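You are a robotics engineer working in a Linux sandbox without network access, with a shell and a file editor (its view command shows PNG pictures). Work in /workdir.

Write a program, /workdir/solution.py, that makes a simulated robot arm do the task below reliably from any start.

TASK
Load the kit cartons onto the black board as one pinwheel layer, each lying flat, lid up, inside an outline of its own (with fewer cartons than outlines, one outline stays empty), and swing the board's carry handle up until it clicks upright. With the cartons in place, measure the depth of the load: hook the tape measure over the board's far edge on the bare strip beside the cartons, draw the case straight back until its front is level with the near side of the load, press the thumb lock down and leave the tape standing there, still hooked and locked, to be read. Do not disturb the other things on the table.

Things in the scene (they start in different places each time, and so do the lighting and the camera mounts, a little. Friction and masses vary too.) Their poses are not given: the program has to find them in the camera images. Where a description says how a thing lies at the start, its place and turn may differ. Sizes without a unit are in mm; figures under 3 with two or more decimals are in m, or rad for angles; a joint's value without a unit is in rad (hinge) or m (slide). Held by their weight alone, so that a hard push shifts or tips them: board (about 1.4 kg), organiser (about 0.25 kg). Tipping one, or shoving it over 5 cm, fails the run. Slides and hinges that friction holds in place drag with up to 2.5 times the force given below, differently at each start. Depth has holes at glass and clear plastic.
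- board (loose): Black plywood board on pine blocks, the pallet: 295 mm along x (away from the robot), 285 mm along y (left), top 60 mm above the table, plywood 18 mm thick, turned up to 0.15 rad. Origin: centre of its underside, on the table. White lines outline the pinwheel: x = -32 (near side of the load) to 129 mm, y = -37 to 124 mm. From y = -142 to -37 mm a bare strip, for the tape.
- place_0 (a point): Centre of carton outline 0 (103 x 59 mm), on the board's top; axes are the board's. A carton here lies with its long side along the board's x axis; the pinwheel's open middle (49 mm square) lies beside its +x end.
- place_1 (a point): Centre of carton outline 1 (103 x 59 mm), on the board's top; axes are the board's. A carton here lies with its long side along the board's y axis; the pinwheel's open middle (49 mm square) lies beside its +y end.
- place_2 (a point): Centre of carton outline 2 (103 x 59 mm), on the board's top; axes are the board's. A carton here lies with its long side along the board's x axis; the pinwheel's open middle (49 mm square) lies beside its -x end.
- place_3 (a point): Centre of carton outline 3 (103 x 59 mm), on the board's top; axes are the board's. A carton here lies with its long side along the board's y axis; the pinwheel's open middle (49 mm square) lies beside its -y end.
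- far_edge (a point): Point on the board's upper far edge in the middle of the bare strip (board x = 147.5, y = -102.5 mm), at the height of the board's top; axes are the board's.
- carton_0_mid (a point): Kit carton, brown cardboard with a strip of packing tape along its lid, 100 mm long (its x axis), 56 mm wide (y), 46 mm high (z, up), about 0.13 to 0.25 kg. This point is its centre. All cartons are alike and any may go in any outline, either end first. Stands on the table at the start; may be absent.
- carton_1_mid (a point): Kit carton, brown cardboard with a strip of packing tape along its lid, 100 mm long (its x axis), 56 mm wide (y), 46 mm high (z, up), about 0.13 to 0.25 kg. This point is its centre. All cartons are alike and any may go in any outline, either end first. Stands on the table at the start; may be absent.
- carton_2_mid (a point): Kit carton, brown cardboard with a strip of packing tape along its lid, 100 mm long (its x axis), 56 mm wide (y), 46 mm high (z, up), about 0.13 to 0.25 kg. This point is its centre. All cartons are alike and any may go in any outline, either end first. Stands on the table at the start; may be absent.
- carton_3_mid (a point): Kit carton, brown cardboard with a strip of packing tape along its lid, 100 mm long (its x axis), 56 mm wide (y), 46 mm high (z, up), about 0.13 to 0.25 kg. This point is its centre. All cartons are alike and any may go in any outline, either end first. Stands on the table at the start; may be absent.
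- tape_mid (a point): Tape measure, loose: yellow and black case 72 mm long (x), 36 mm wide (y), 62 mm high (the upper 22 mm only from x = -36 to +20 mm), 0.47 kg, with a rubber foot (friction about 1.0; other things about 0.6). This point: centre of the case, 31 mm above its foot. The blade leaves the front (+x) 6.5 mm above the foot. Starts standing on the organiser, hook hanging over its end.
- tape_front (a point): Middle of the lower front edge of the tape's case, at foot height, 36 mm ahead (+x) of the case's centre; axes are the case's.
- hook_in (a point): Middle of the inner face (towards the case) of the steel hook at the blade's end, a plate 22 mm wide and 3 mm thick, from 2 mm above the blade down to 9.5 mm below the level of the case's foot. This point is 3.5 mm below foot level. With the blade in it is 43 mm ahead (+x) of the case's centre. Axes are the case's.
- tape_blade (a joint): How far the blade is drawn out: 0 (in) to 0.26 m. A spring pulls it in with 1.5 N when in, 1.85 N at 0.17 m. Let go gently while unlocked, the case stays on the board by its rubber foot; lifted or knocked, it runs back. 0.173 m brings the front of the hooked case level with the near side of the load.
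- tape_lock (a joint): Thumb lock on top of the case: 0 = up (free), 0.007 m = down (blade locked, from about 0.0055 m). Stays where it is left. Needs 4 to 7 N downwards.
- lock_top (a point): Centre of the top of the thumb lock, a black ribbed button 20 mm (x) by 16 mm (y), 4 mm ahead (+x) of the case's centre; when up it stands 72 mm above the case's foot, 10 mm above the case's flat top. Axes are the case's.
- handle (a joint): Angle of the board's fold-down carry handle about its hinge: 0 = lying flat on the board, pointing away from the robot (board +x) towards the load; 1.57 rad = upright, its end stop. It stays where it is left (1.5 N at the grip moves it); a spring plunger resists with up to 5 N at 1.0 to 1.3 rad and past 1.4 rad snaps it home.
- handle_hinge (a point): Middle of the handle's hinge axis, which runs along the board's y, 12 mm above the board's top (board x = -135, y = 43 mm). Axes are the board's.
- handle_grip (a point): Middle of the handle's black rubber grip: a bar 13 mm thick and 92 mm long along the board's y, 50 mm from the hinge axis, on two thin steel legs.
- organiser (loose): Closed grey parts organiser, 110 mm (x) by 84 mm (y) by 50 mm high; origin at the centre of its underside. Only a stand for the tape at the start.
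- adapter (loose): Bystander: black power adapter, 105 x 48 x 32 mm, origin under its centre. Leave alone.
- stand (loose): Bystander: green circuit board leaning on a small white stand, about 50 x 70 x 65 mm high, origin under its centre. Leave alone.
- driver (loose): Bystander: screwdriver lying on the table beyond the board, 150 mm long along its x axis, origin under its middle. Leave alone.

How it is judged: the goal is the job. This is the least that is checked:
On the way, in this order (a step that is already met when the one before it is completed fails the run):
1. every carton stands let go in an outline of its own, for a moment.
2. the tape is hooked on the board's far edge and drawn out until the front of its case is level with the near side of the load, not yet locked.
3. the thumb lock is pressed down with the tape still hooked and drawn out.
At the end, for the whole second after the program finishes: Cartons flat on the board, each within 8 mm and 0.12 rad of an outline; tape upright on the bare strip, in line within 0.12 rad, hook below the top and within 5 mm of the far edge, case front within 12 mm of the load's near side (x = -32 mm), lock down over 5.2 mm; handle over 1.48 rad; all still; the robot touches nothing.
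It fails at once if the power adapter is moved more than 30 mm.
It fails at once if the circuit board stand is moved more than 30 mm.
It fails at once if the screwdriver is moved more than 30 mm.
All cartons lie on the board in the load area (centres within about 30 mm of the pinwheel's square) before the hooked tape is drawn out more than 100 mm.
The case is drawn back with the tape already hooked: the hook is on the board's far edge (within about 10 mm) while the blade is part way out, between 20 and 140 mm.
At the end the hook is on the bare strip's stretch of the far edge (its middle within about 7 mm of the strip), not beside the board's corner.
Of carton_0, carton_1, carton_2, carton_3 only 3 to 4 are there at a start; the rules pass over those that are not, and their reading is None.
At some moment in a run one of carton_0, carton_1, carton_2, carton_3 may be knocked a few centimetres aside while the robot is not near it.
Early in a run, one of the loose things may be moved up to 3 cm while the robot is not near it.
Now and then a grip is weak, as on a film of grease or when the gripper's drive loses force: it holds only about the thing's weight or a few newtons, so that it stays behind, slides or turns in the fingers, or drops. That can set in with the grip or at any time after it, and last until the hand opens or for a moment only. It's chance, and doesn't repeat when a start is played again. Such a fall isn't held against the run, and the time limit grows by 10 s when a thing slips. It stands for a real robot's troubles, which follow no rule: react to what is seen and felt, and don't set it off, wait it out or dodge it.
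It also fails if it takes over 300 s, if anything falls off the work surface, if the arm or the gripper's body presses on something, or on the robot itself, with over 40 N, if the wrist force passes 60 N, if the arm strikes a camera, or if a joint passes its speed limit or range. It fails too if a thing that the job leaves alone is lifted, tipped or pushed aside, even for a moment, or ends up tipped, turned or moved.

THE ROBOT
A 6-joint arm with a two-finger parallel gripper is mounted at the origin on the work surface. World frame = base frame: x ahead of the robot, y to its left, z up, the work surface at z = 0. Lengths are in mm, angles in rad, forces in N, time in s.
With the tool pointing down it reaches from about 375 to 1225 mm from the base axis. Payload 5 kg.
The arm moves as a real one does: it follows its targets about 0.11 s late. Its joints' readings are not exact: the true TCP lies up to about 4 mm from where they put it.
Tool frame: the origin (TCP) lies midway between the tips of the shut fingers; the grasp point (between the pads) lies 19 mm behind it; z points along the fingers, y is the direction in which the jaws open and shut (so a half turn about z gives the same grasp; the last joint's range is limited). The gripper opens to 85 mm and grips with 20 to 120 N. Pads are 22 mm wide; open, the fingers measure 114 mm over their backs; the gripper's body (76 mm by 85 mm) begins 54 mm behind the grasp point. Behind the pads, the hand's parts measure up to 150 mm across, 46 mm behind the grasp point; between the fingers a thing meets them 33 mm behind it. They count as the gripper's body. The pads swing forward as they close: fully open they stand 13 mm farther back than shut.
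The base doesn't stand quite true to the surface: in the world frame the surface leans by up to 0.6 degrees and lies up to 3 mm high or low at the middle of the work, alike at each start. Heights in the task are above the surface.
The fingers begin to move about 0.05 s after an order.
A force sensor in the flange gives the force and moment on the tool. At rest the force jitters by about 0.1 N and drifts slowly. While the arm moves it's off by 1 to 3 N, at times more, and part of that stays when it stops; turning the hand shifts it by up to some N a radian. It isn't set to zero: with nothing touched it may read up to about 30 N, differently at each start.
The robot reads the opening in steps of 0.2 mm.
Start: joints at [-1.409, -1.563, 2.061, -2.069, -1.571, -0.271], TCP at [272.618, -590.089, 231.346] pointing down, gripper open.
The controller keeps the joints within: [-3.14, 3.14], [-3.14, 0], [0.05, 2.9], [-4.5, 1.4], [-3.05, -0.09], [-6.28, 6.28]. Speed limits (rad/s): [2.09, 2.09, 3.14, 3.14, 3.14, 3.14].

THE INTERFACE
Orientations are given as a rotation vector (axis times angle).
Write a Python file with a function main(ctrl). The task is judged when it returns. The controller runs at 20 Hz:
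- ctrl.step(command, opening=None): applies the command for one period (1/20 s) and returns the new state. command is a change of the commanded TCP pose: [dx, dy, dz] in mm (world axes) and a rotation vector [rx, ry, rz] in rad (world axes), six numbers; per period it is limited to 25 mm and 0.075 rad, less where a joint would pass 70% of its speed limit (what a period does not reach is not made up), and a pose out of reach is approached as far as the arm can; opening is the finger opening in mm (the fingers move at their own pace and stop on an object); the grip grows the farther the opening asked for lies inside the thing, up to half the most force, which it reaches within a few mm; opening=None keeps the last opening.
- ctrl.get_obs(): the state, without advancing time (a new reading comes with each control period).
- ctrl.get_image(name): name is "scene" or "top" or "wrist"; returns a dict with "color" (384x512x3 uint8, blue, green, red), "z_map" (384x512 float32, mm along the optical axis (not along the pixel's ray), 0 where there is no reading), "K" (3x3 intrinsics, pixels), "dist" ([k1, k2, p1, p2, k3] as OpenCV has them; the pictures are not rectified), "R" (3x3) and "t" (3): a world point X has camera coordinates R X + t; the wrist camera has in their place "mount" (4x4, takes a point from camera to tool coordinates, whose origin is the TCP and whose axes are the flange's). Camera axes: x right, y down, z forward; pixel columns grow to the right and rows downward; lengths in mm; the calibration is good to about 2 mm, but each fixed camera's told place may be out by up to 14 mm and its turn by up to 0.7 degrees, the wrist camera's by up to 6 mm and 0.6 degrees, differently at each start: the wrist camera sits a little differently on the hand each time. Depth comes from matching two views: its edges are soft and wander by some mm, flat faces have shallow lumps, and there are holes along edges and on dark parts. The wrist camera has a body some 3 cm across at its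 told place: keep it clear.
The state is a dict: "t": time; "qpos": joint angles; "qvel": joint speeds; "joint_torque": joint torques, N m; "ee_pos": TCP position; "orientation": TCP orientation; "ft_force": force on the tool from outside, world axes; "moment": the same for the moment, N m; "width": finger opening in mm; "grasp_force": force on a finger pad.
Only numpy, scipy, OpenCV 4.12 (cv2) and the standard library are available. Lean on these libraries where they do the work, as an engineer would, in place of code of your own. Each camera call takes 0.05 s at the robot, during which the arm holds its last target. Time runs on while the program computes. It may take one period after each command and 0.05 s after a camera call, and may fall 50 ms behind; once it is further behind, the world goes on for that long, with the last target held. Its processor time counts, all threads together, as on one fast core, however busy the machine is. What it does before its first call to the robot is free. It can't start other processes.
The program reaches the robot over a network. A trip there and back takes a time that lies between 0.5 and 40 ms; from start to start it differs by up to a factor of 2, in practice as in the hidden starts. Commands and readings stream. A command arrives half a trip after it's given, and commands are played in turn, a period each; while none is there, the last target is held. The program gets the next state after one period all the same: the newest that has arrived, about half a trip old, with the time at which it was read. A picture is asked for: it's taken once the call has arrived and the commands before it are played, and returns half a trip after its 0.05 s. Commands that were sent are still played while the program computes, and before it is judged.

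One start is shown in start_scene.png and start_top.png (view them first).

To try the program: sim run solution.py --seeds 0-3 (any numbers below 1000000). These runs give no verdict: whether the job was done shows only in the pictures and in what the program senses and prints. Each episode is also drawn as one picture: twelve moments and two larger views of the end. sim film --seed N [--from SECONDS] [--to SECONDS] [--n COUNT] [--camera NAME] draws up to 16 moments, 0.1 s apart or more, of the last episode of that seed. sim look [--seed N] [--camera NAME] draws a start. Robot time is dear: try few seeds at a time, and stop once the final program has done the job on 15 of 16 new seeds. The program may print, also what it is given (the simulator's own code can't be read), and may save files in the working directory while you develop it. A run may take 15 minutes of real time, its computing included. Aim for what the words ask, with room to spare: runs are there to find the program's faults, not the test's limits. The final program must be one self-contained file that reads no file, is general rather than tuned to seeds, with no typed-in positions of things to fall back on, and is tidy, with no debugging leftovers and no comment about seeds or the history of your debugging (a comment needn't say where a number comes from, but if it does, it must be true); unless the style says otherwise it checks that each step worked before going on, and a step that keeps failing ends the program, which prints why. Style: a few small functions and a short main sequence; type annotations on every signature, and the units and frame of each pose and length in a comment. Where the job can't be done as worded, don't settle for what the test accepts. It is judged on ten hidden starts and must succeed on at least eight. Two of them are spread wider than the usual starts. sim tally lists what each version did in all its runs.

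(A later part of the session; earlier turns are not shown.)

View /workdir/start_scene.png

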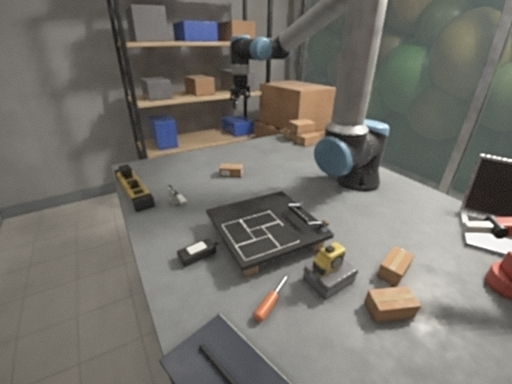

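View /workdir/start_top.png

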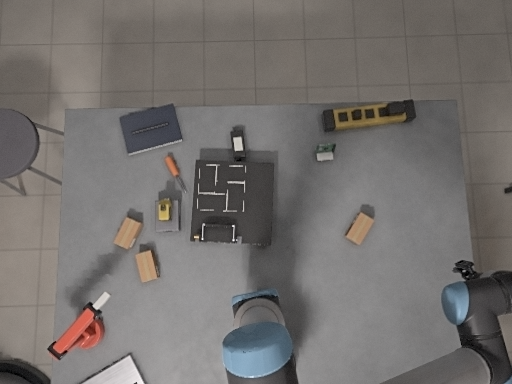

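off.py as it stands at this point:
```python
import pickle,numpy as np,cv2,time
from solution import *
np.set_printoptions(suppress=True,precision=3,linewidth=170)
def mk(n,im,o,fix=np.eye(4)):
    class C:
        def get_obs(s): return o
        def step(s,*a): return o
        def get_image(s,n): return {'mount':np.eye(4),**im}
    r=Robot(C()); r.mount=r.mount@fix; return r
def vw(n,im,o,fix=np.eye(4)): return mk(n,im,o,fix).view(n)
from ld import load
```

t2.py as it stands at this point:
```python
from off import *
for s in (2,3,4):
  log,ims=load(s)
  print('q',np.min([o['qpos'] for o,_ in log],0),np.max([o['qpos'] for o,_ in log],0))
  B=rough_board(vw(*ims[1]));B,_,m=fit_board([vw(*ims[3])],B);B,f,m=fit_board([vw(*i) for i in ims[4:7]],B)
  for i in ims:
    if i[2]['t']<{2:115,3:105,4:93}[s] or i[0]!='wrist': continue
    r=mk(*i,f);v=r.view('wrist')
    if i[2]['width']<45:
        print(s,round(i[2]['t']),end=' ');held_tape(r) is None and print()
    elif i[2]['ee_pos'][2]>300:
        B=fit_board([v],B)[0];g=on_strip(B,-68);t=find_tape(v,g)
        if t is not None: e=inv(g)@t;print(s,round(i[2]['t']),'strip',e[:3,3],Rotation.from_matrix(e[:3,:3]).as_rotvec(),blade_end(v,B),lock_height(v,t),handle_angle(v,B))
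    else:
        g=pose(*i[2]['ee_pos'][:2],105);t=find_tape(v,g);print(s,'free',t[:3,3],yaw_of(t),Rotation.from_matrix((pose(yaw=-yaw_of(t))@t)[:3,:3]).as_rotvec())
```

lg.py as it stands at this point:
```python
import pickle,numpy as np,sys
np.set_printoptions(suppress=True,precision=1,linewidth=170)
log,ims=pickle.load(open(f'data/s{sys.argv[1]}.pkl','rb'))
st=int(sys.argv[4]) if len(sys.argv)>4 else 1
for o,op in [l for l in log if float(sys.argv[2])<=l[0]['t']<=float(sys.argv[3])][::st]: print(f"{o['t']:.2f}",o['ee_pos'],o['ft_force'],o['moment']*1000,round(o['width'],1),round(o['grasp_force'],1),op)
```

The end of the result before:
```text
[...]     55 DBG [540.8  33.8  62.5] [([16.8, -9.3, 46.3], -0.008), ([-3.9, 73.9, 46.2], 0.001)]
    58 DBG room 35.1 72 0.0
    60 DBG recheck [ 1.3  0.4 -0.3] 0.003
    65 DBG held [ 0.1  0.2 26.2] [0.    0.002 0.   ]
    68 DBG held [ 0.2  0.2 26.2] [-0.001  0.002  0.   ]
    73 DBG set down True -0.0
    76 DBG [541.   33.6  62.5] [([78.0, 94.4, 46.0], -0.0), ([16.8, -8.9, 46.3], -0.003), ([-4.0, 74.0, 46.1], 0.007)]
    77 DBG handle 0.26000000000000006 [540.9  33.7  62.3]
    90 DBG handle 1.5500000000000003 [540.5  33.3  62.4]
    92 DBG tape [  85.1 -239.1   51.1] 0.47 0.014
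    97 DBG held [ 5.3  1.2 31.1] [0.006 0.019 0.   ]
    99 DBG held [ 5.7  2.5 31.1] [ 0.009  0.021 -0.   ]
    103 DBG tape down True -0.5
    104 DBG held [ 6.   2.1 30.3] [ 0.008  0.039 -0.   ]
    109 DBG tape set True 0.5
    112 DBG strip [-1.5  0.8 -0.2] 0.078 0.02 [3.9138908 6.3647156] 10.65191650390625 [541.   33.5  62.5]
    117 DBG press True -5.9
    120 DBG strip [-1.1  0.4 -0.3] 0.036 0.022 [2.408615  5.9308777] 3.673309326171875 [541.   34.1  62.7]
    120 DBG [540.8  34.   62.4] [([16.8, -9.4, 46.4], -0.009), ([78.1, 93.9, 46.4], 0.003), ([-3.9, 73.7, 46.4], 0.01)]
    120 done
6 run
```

```bash
cd /workdir; cat > t2.py <<'E'
from off import *
o=[];o2=[]
for s in range(5,11):
  log,ims=load(s)
  F=np.array([l[0]['ft_force'] for l in log]);t=np.array([l[0]['t'] for l in log]);d=norm(F-ndimage.median_filter(F,(61,1)),axis=1)
  print(s,[(round(t[i],1),round(d[i])) for i in range(1,len(d)-1) if d[i]>17 and d[i]==d[max(0,i-20):i+20].max()])
  B=rough_board(vw(*ims[1]));B,_,m=fit_board([vw(*ims[3])],B);B,f,m=fit_board([vw(*i) for i in ims[4:7]],B)
  v=vw(*ims[-1],f);B=fit_board([v],B)[0];o.append(ims[-1][1]['color'])
  for x in (120,60,0):
    P=v.points(B@pose(x,STRIP_Y));m=(box_distance(P,np.array([10,35]))<0)&(P[...,2]>3.3)&(P[...,2]<15);w=(box_distance(P,np.array([10,35]))<0)&v.warm(50)&(P[...,2]<15)
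    print('  ',x,np.percentile(P[m,1],[3,50,97]),np.percentile(P[w,1],[3,50,97]))
  if s in(9,10): o2+=[i[1]['color'] for i in ims if i[2]['width']<40 and i[0]=='wrist'][-3:]
o+=o2
cv2.imwrite('m.png',np.vstack([np.hstack(o[i:i+3]) for i in (0,3,6,9)]))
E
python3 t2.py; sim film --seed 5 --from 72.5 --to 75.5 --n 12 --camera scene
```

View /workdir/m.png

```text
5 [(np.float64(41.7), 19), (np.float64(98.3), 18), (np.float64(105.7), 42), (np.float64(117.8), 17), (np.float64(174.4), 23)]
   120 [-10.141  -0.53    8.251] [-13.996  -0.641   9.758]
   60 [-10.11   -0.694   8.61 ] [-13.375  -0.339  10.072]
   0 [-8.399 -0.064  8.232] [-13.167  -0.113  10.53 ]
6 [(np.float64(50.2), 19), (np.float64(62.7), 22), (np.float64(113.7), 18), (np.float64(121.8), 20)]
   120 [-5.858  3.322 12.245] [-8.925  4.001 14.573]
   60 [-6.873  2.068 11.237] [-10.795   1.898  11.803]
   0 [-7.189  1.746 10.484] [-10.361   1.943  12.05 ]
7 [(np.float64(131.7), 21), (np.float64(139.6), 21)]
   120 [-10.139  -0.229   8.863] [-11.393   0.148  10.692]
   60 [-8.969  0.474  9.376] [-12.586   0.397  10.817]
   0 [-9.055  0.749  9.374] [-12.201  -0.234   9.714]
8 [(np.float64(43.7), 19), (np.float64(64.2), 20), (np.float64(120.1), 24)]
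   120 [-9.452  0.537  9.385] [-11.862   0.897  10.697]
   60 [-8.94   1.054  9.697] [-12.572   0.201  10.707]
   0 [-8.324  0.622  9.354] [-12.429  -0.287  10.758]
9 [(np.float64(52.3), 18), (np.float64(87.2), 25), (np.float64(137.4), 18), (np.float64(145.3), 20)]
   120 [-9.618  0.154  8.888] [-12.361   0.78   11.044]
   60 [-9.078  0.39   8.833] [-13.049   0.443  11.224]
   0 [-9.077 -0.009  8.388] [-14.      0.002  11.463]
10 [(np.float64(21.6), 30), (np.float64(41.9), 31), (np.float64(63.7), 31), (np.float64(117.2), 18)]
   120 [-6.065  3.616 12.511] [-9.16   3.671 13.625]
   60 [-6.477  2.754 11.707] [-10.298   2.631  12.898]
   0 [-7.648  1.009  9.279] [-10.668   1.653  12.009]
picture: /workdir/pics/part_0_5.png
```

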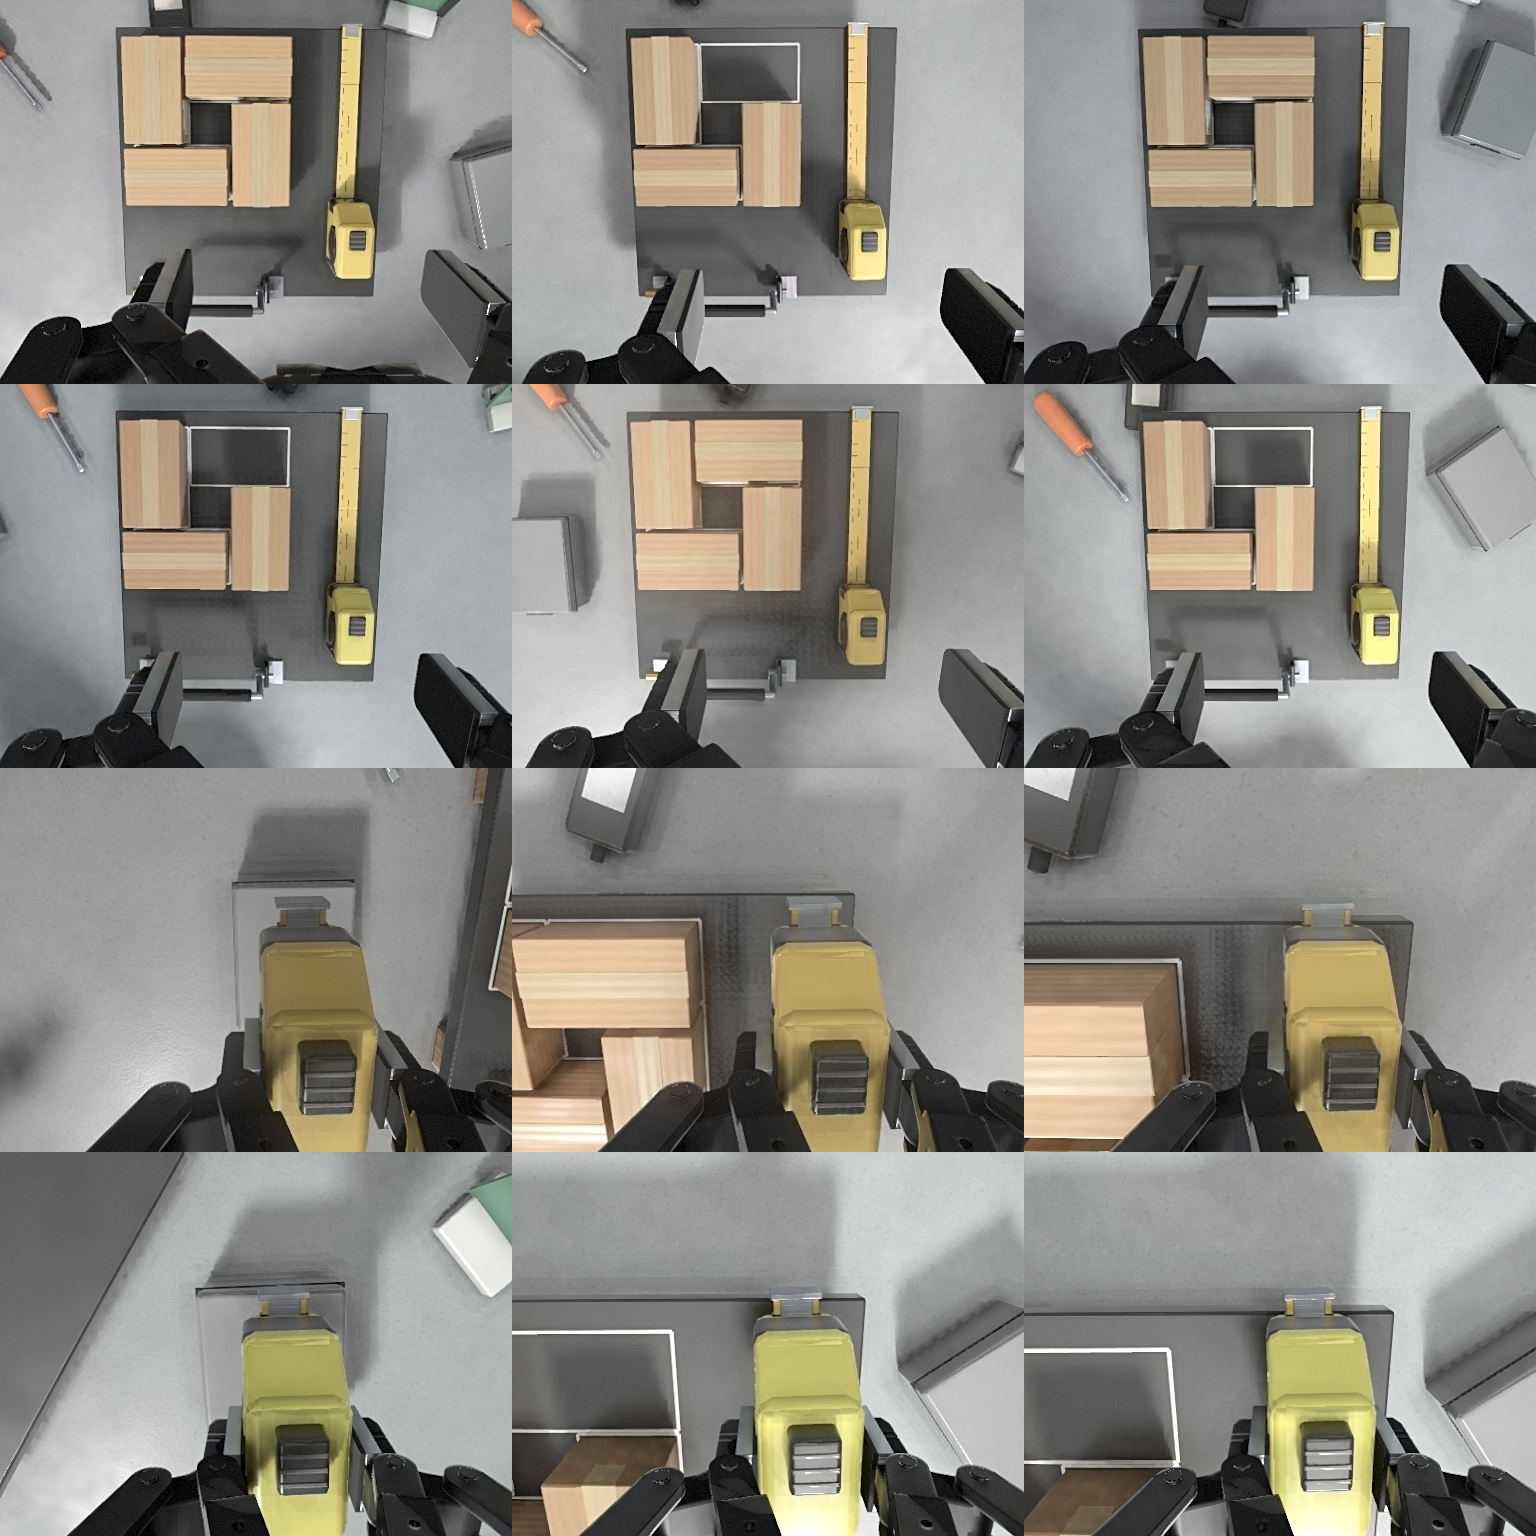

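```bash
cd /workdir; python3 lg.py 10 21.3 22.3; python3 lg.py 9 86.9 87.6;  python3 lg.py 5 98 99.6 2; python3 lg.py 5 163 166.5 3
```

View /workdir/pics/part_0_5.png

```text
21.30 [547.  389.9  23.4] [ 5.9 19.5 12. ] [-821.9  109.2  201.2] 71.9 0.0 None
21.35 [546.9 389.8  22.6] [ 5.6 19.5 12.2] [-831.2  107.4  187.7] 71.9 0.0 None
21.40 [547.  389.8  22.3] [ 5.7 19.5 12.1] [-828.5  102.9  191.6] 71.9 0.0 None
21.45 [547.  389.9  22.2] [ 5.8 19.6 12.3] [-825.8  104.7  197.9] 71.9 0.0 41.0
21.50 [547.  389.9  22.2] [ 5.9 19.4 12.2] [-821.1  102.9  198.4] 69.5 0.0 41.0
21.55 [547.  389.9  22.2] [ 5.9 19.5 12.2] [-824.9  101.4  196.1] 62.6 0.0 41.0
21.60 [547.1 389.9  22.2] [-4.5 21.7 40.2] [-387.3 2404.2  266.9] 55.5 26.1 41.0
21.65 [547.3 390.   22.5] [ 6.1 19.1 16.3] [-935.1  -53.8  180.2] 55.1 64.8 41.0
21.70 [547.3 390.   22.4] [ 5.  19.5 17.1] [-815.2  368.7  196.9] 55.1 65.0 41.0
21.75 [547.3 390.   22.4] [ 5.1 19.5 17.1] [-824.2  369.4  195.9] 55.1 65.0 41.0
21.80 [547.3 390.   22.4] [ 5.1 19.4 17.3] [-822.2  364.2  194.8] 55.1 65.0 41.0
21.85 [547.3 390.   22.4] [ 5.  19.4 17.2] [-825.9  370.   201.6] 55.1 65.0 41.0
21.90 [547.3 390.   22.4] [ 5.1 19.4 17.2] [-820.8  365.   207.8] 55.1 65.0 41.0
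21.95 [547.3 390.   22.4] [ 5.1 19.4 17.4] [-820.6  360.1  202.4] 55.1 65.0 None
22.00 [547.2 389.9  22.5] [ 5.6 19.5 10. ] [-831.9   92.8  188.9] 55.1 64.2 None
22.05 [546.8 389.8  23.4] [ 5.3 19.2  9.5] [-856.3  120.3  195.5] 55.1 64.2 None
22.10 [546.7 389.6  26.2] [ 5.4 18.9  9. ] [-825.6  122.6  201.1] 55.1 64.2 None
22.15 [546.6 389.6  31. ] [ 5.7 18.7  8.9] [-814.7  106.   193. ] 55.1 64.2 None
22.20 [546.6 389.5  37.8] [ 6.1 19.4  8.5] [-802.4  110.6  197.7] 55.1 64.2 None
22.25 [546.7 389.5  46.4] [ 5.8 19.4  9.5] [-809.8  107.9  192.9] 55.1 64.2 None
22.30 [546.8 389.5  56.4] [ 5.6 19.  10.8] [-816.3  101.6  187.3] 55.1 64.2 None
86.91 [ 336.1 -299.    20.8] [-8.3 -5.9 -9.6] [ 10.6 121.7 -85.5] 71.9 0.0 None
86.96 [ 336.1 -299.    20.4] [-8.3 -5.7 -9.6] [  7.9 122.9 -89. ] 71.9 0.0 None
87.01 [ 336.1 -299.1   20.2] [-8.2 -6.  -9.4] [  9.6 117.9 -85.4] 71.9 0.0 41.0
87.06 [ 336.1 -299.1   20.1] [-8.5 -5.9 -9.4] [  2.8 115.3 -81.4] 71.5 0.0 41.0
87.11 [ 336.1 -299.1   20.1] [-8.3 -6.2 -9.4] [ -1.6 115.3 -83. ] 65.0 0.0 41.0
87.16 [ 336.1 -299.1   20.1] [-8.3 -6.  -9.4] [  0.8 109.6 -75.9] 57.7 0.0 41.0
87.21 [ 336.2 -299.2   20.3] [-13.5   5.1  12.7] [3279.9 1790.2 -261.6] 55.1 58.8 41.0
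87.26 [ 336.2 -299.2   20.3] [-12.4   1.4   7.8] [2118.1 1400.5 -247.1] 55.1 59.7 41.0
87.31 [ 336.2 -299.2   20.3] [-12.4   1.1   7.4] [2058.3 1371.3 -250.3] 55.1 59.7 41.0
87.36 [ 336.2 -299.2   20.3] [-12.3   1.3   7.3] [2049.1 1364.7 -246.8] 55.1 59.8 41.0
87.41 [ 336.2 -299.2   20.3] [-12.3   1.    7.4] [2044.1 1358.8 -245.7] 55.1 59.8 41.0
87.46 [ 336.2 -299.2   20.3] [-12.4   0.9   7.4] [2045.8 1361.1 -240.6] 55.1 59.8 41.0
87.51 [ 336.2 -299.2   20.3] [-12.3   1.    7.3] [2039.8 1365.  -246.7] 55.1 59.8 None
87.56 [ 336.1 -299.2   20.4] [-9.2 -3.5 -4.3] [ 657.   479.5 -209.6] 55.1 62.1 None
98.01 [ 327.  -416.7   20.7] [  1.  -16.5  -2.7] [-1100.5  -117.5   312.9] 71.9 0.0 None
98.11 [ 327.  -416.7   20.5] [  1.4 -16.6  -2.8] [-1113.2  -147.7   305.6] 70.6 0.0 41.0
98.21 [ 327.  -416.8   20.5] [  0.  -20.7  -0.3] [-2518.3   246.6   322.8] 56.6 2.7 41.0
98.31 [ 327.  -416.9   20.8] [ -2.3 -10.8  11.8] [747.8 780.8 457.5] 55.1 60.3 41.0
98.41 [ 327.  -416.9   20.8] [ -2.1 -11.1  11.4] [704.7 767.5 455.5] 55.1 60.3 41.0
98.51 [ 327.  -416.9   20.8] [ -2.1 -11.   11.4] [694.4 763.8 457.4] 55.1 60.3 41.0
98.61 [ 327.  -416.9   20.9] [  1.2 -16.6  -2.3] [-1028.9  -129.2   346.7] 55.1 63.0 None
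98.71 [ 326.9 -416.5   23.7] [  1.5 -16.5  -5.1] [-1095.1  -121.7   294.8] 55.1 63.5 None
98.81 [ 326.8 -416.4   33.8] [  1.4 -16.5  -6.6] [-1099.9  -127.    282.2] 55.1 63.5 None
98.91 [ 326.9 -416.6   50.3] [  1.4 -17.   -6. ] [-1115.2  -114.2   300.7] 55.1 63.5 None
99.01 [ 327.1 -416.8   71.3] [  0.6 -16.2  -4. ] [-1142.7  -212.4   290.1] 55.7 18.3 None
99.11 [ 327.1 -416.9   94.3] [  1.6 -16.9  -4.3] [-1145.2  -107.6   317.2] 54.6 69.8 None
99.21 [ 327.2 -417.   117. ] [  2.3 -17.5  -3.7] [-1116.3  -155.5   277.7] 54.6 69.8 None
99.31 [ 327.3 -417.1  137.1] [  1.2 -16.5  -4. ] [-1107.4  -141.8   283.5] 54.6 69.8 None
99.41 [ 327.3 -417.1  152.3] [  1.7 -16.5  -3.1] [-1117.2  -126.6   300.9] 54.6 69.8 None
99.51 [ 327.3 -417.2  160.2] [  1.6 -16.6  -3.7] [-1129.2  -133.3   296.8] 54.6 69.8 None
163.03 [ 608.9 -118.    94. ] [  5.6 -17.2  -6. ] [-1242.2 -1066.4   250.2] 35.1 60.0 None
163.18 [ 599.  -117.4   94. ] [  4.6 -17.2  -6.6] [-1272.6 -1000.2   264.8] 35.1 60.0 None
163.33 [ 588.9 -116.7   94. ] [  5.  -16.8  -6. ] [-1257.8 -1050.7   227.4] 35.1 60.0 None
163.48 [ 578.5 -116.    94. ] [  5.9 -17.1  -6.5] [-1263.7  -998.    210.8] 35.1 60.0 None
163.63 [ 568.1 -115.3   94. ] [  4.7 -16.2  -6.3] [-1264.3  -917.9   217.1] 35.1 60.0 None
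163.78 [ 557.7 -114.6   94. ] [  5.3 -16.4  -6.3] [-1274.1  -926.8   178.8] 35.1 60.1 None
163.93 [ 547.5 -113.9   94. ] [  6.  -16.7  -6.2] [-1298.7  -924.    154.4] 35.1 60.1 None
164.08 [ 537.6 -113.3   94. ] [  5.1 -17.4  -6.8] [-1315.2  -844.6   162.8] 35.1 60.1 None
164.23 [ 528.1 -112.6   94. ] [  5.3 -17.1  -7.3] [-1356.2  -831.4   154.8] 35.1 60.1 None
164.38 [ 519.2 -112.1   94.1] [  5.1 -16.5  -6.4] [-1351.1  -903.2   153.7] 35.1 60.1 None
164.53 [ 511.  -111.5   94.1] [  5.5 -17.8  -6.4] [-1406.7  -912.2   127. ] 35.1 60.1 None
164.68 [ 503.5 -111.    94.1] [  5.1 -17.   -5.9] [-1367.1  -865.2   138. ] 35.1 60.1 None
164.83 [ 497.  -110.6   94.1] [  5.2 -17.1  -6.1] [-1378.8  -866.6   115.7] 35.1 60.1 None
164.98 [ 491.5 -110.2   94.1] [  5.3 -16.7  -6.1] [-1379.4  -878.4    94.6] 35.1 60.1 None
165.13 [ 487.1 -109.9   94.1] [  5.1 -17.5  -6.4] [-1414.1  -871.6   103.5] 35.1 60.1 None
165.28 [ 484.1 -109.7   94.1] [  5.  -17.2  -6.2] [-1369.6  -853.2    97.6] 35.1 60.1 None
165.43 [ 482.4 -109.6   94.1] [  4.9 -17.4  -6.4] [-1405.6  -861.6    94.1] 35.1 60.1 None
165.58 [ 482.1 -109.6   94.1] [  5.  -17.4  -6.6] [-1399.2  -865.5   108.9] 35.1 60.1 None
165.73 [ 482.  -109.6   94.2] [  5.1 -17.1  -6.9] [-1390.2  -890.3   107.3] 35.1 60.1 None
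165.88 [ 482.1 -109.6   94.1] [  2.  -15.9  -0.8] [-920.5  -47.4  132.1] 35.1 60.6 None
166.03 [ 482.  -109.6   94.2] [  1.3 -16.6  -3.9] [-1110.7   -86.3   269.6] 36.6 0.0 54.0
166.18 [ 482.  -109.6   94.4] [  1.7 -16.6  -3.1] [-1117.2  -140.2   281.4] 53.9 0.0 54.0
166.33 [ 482.  -109.5   94.4] [  1.6 -16.3  -3. ] [-1109.4  -131.5   274.4] 53.9 0.0 54.0
166.48 [ 482.  -109.5   94.4] [  1.7 -16.4  -2.9] [-1118.   -134.5   268.3] 53.9 0.0 None
```

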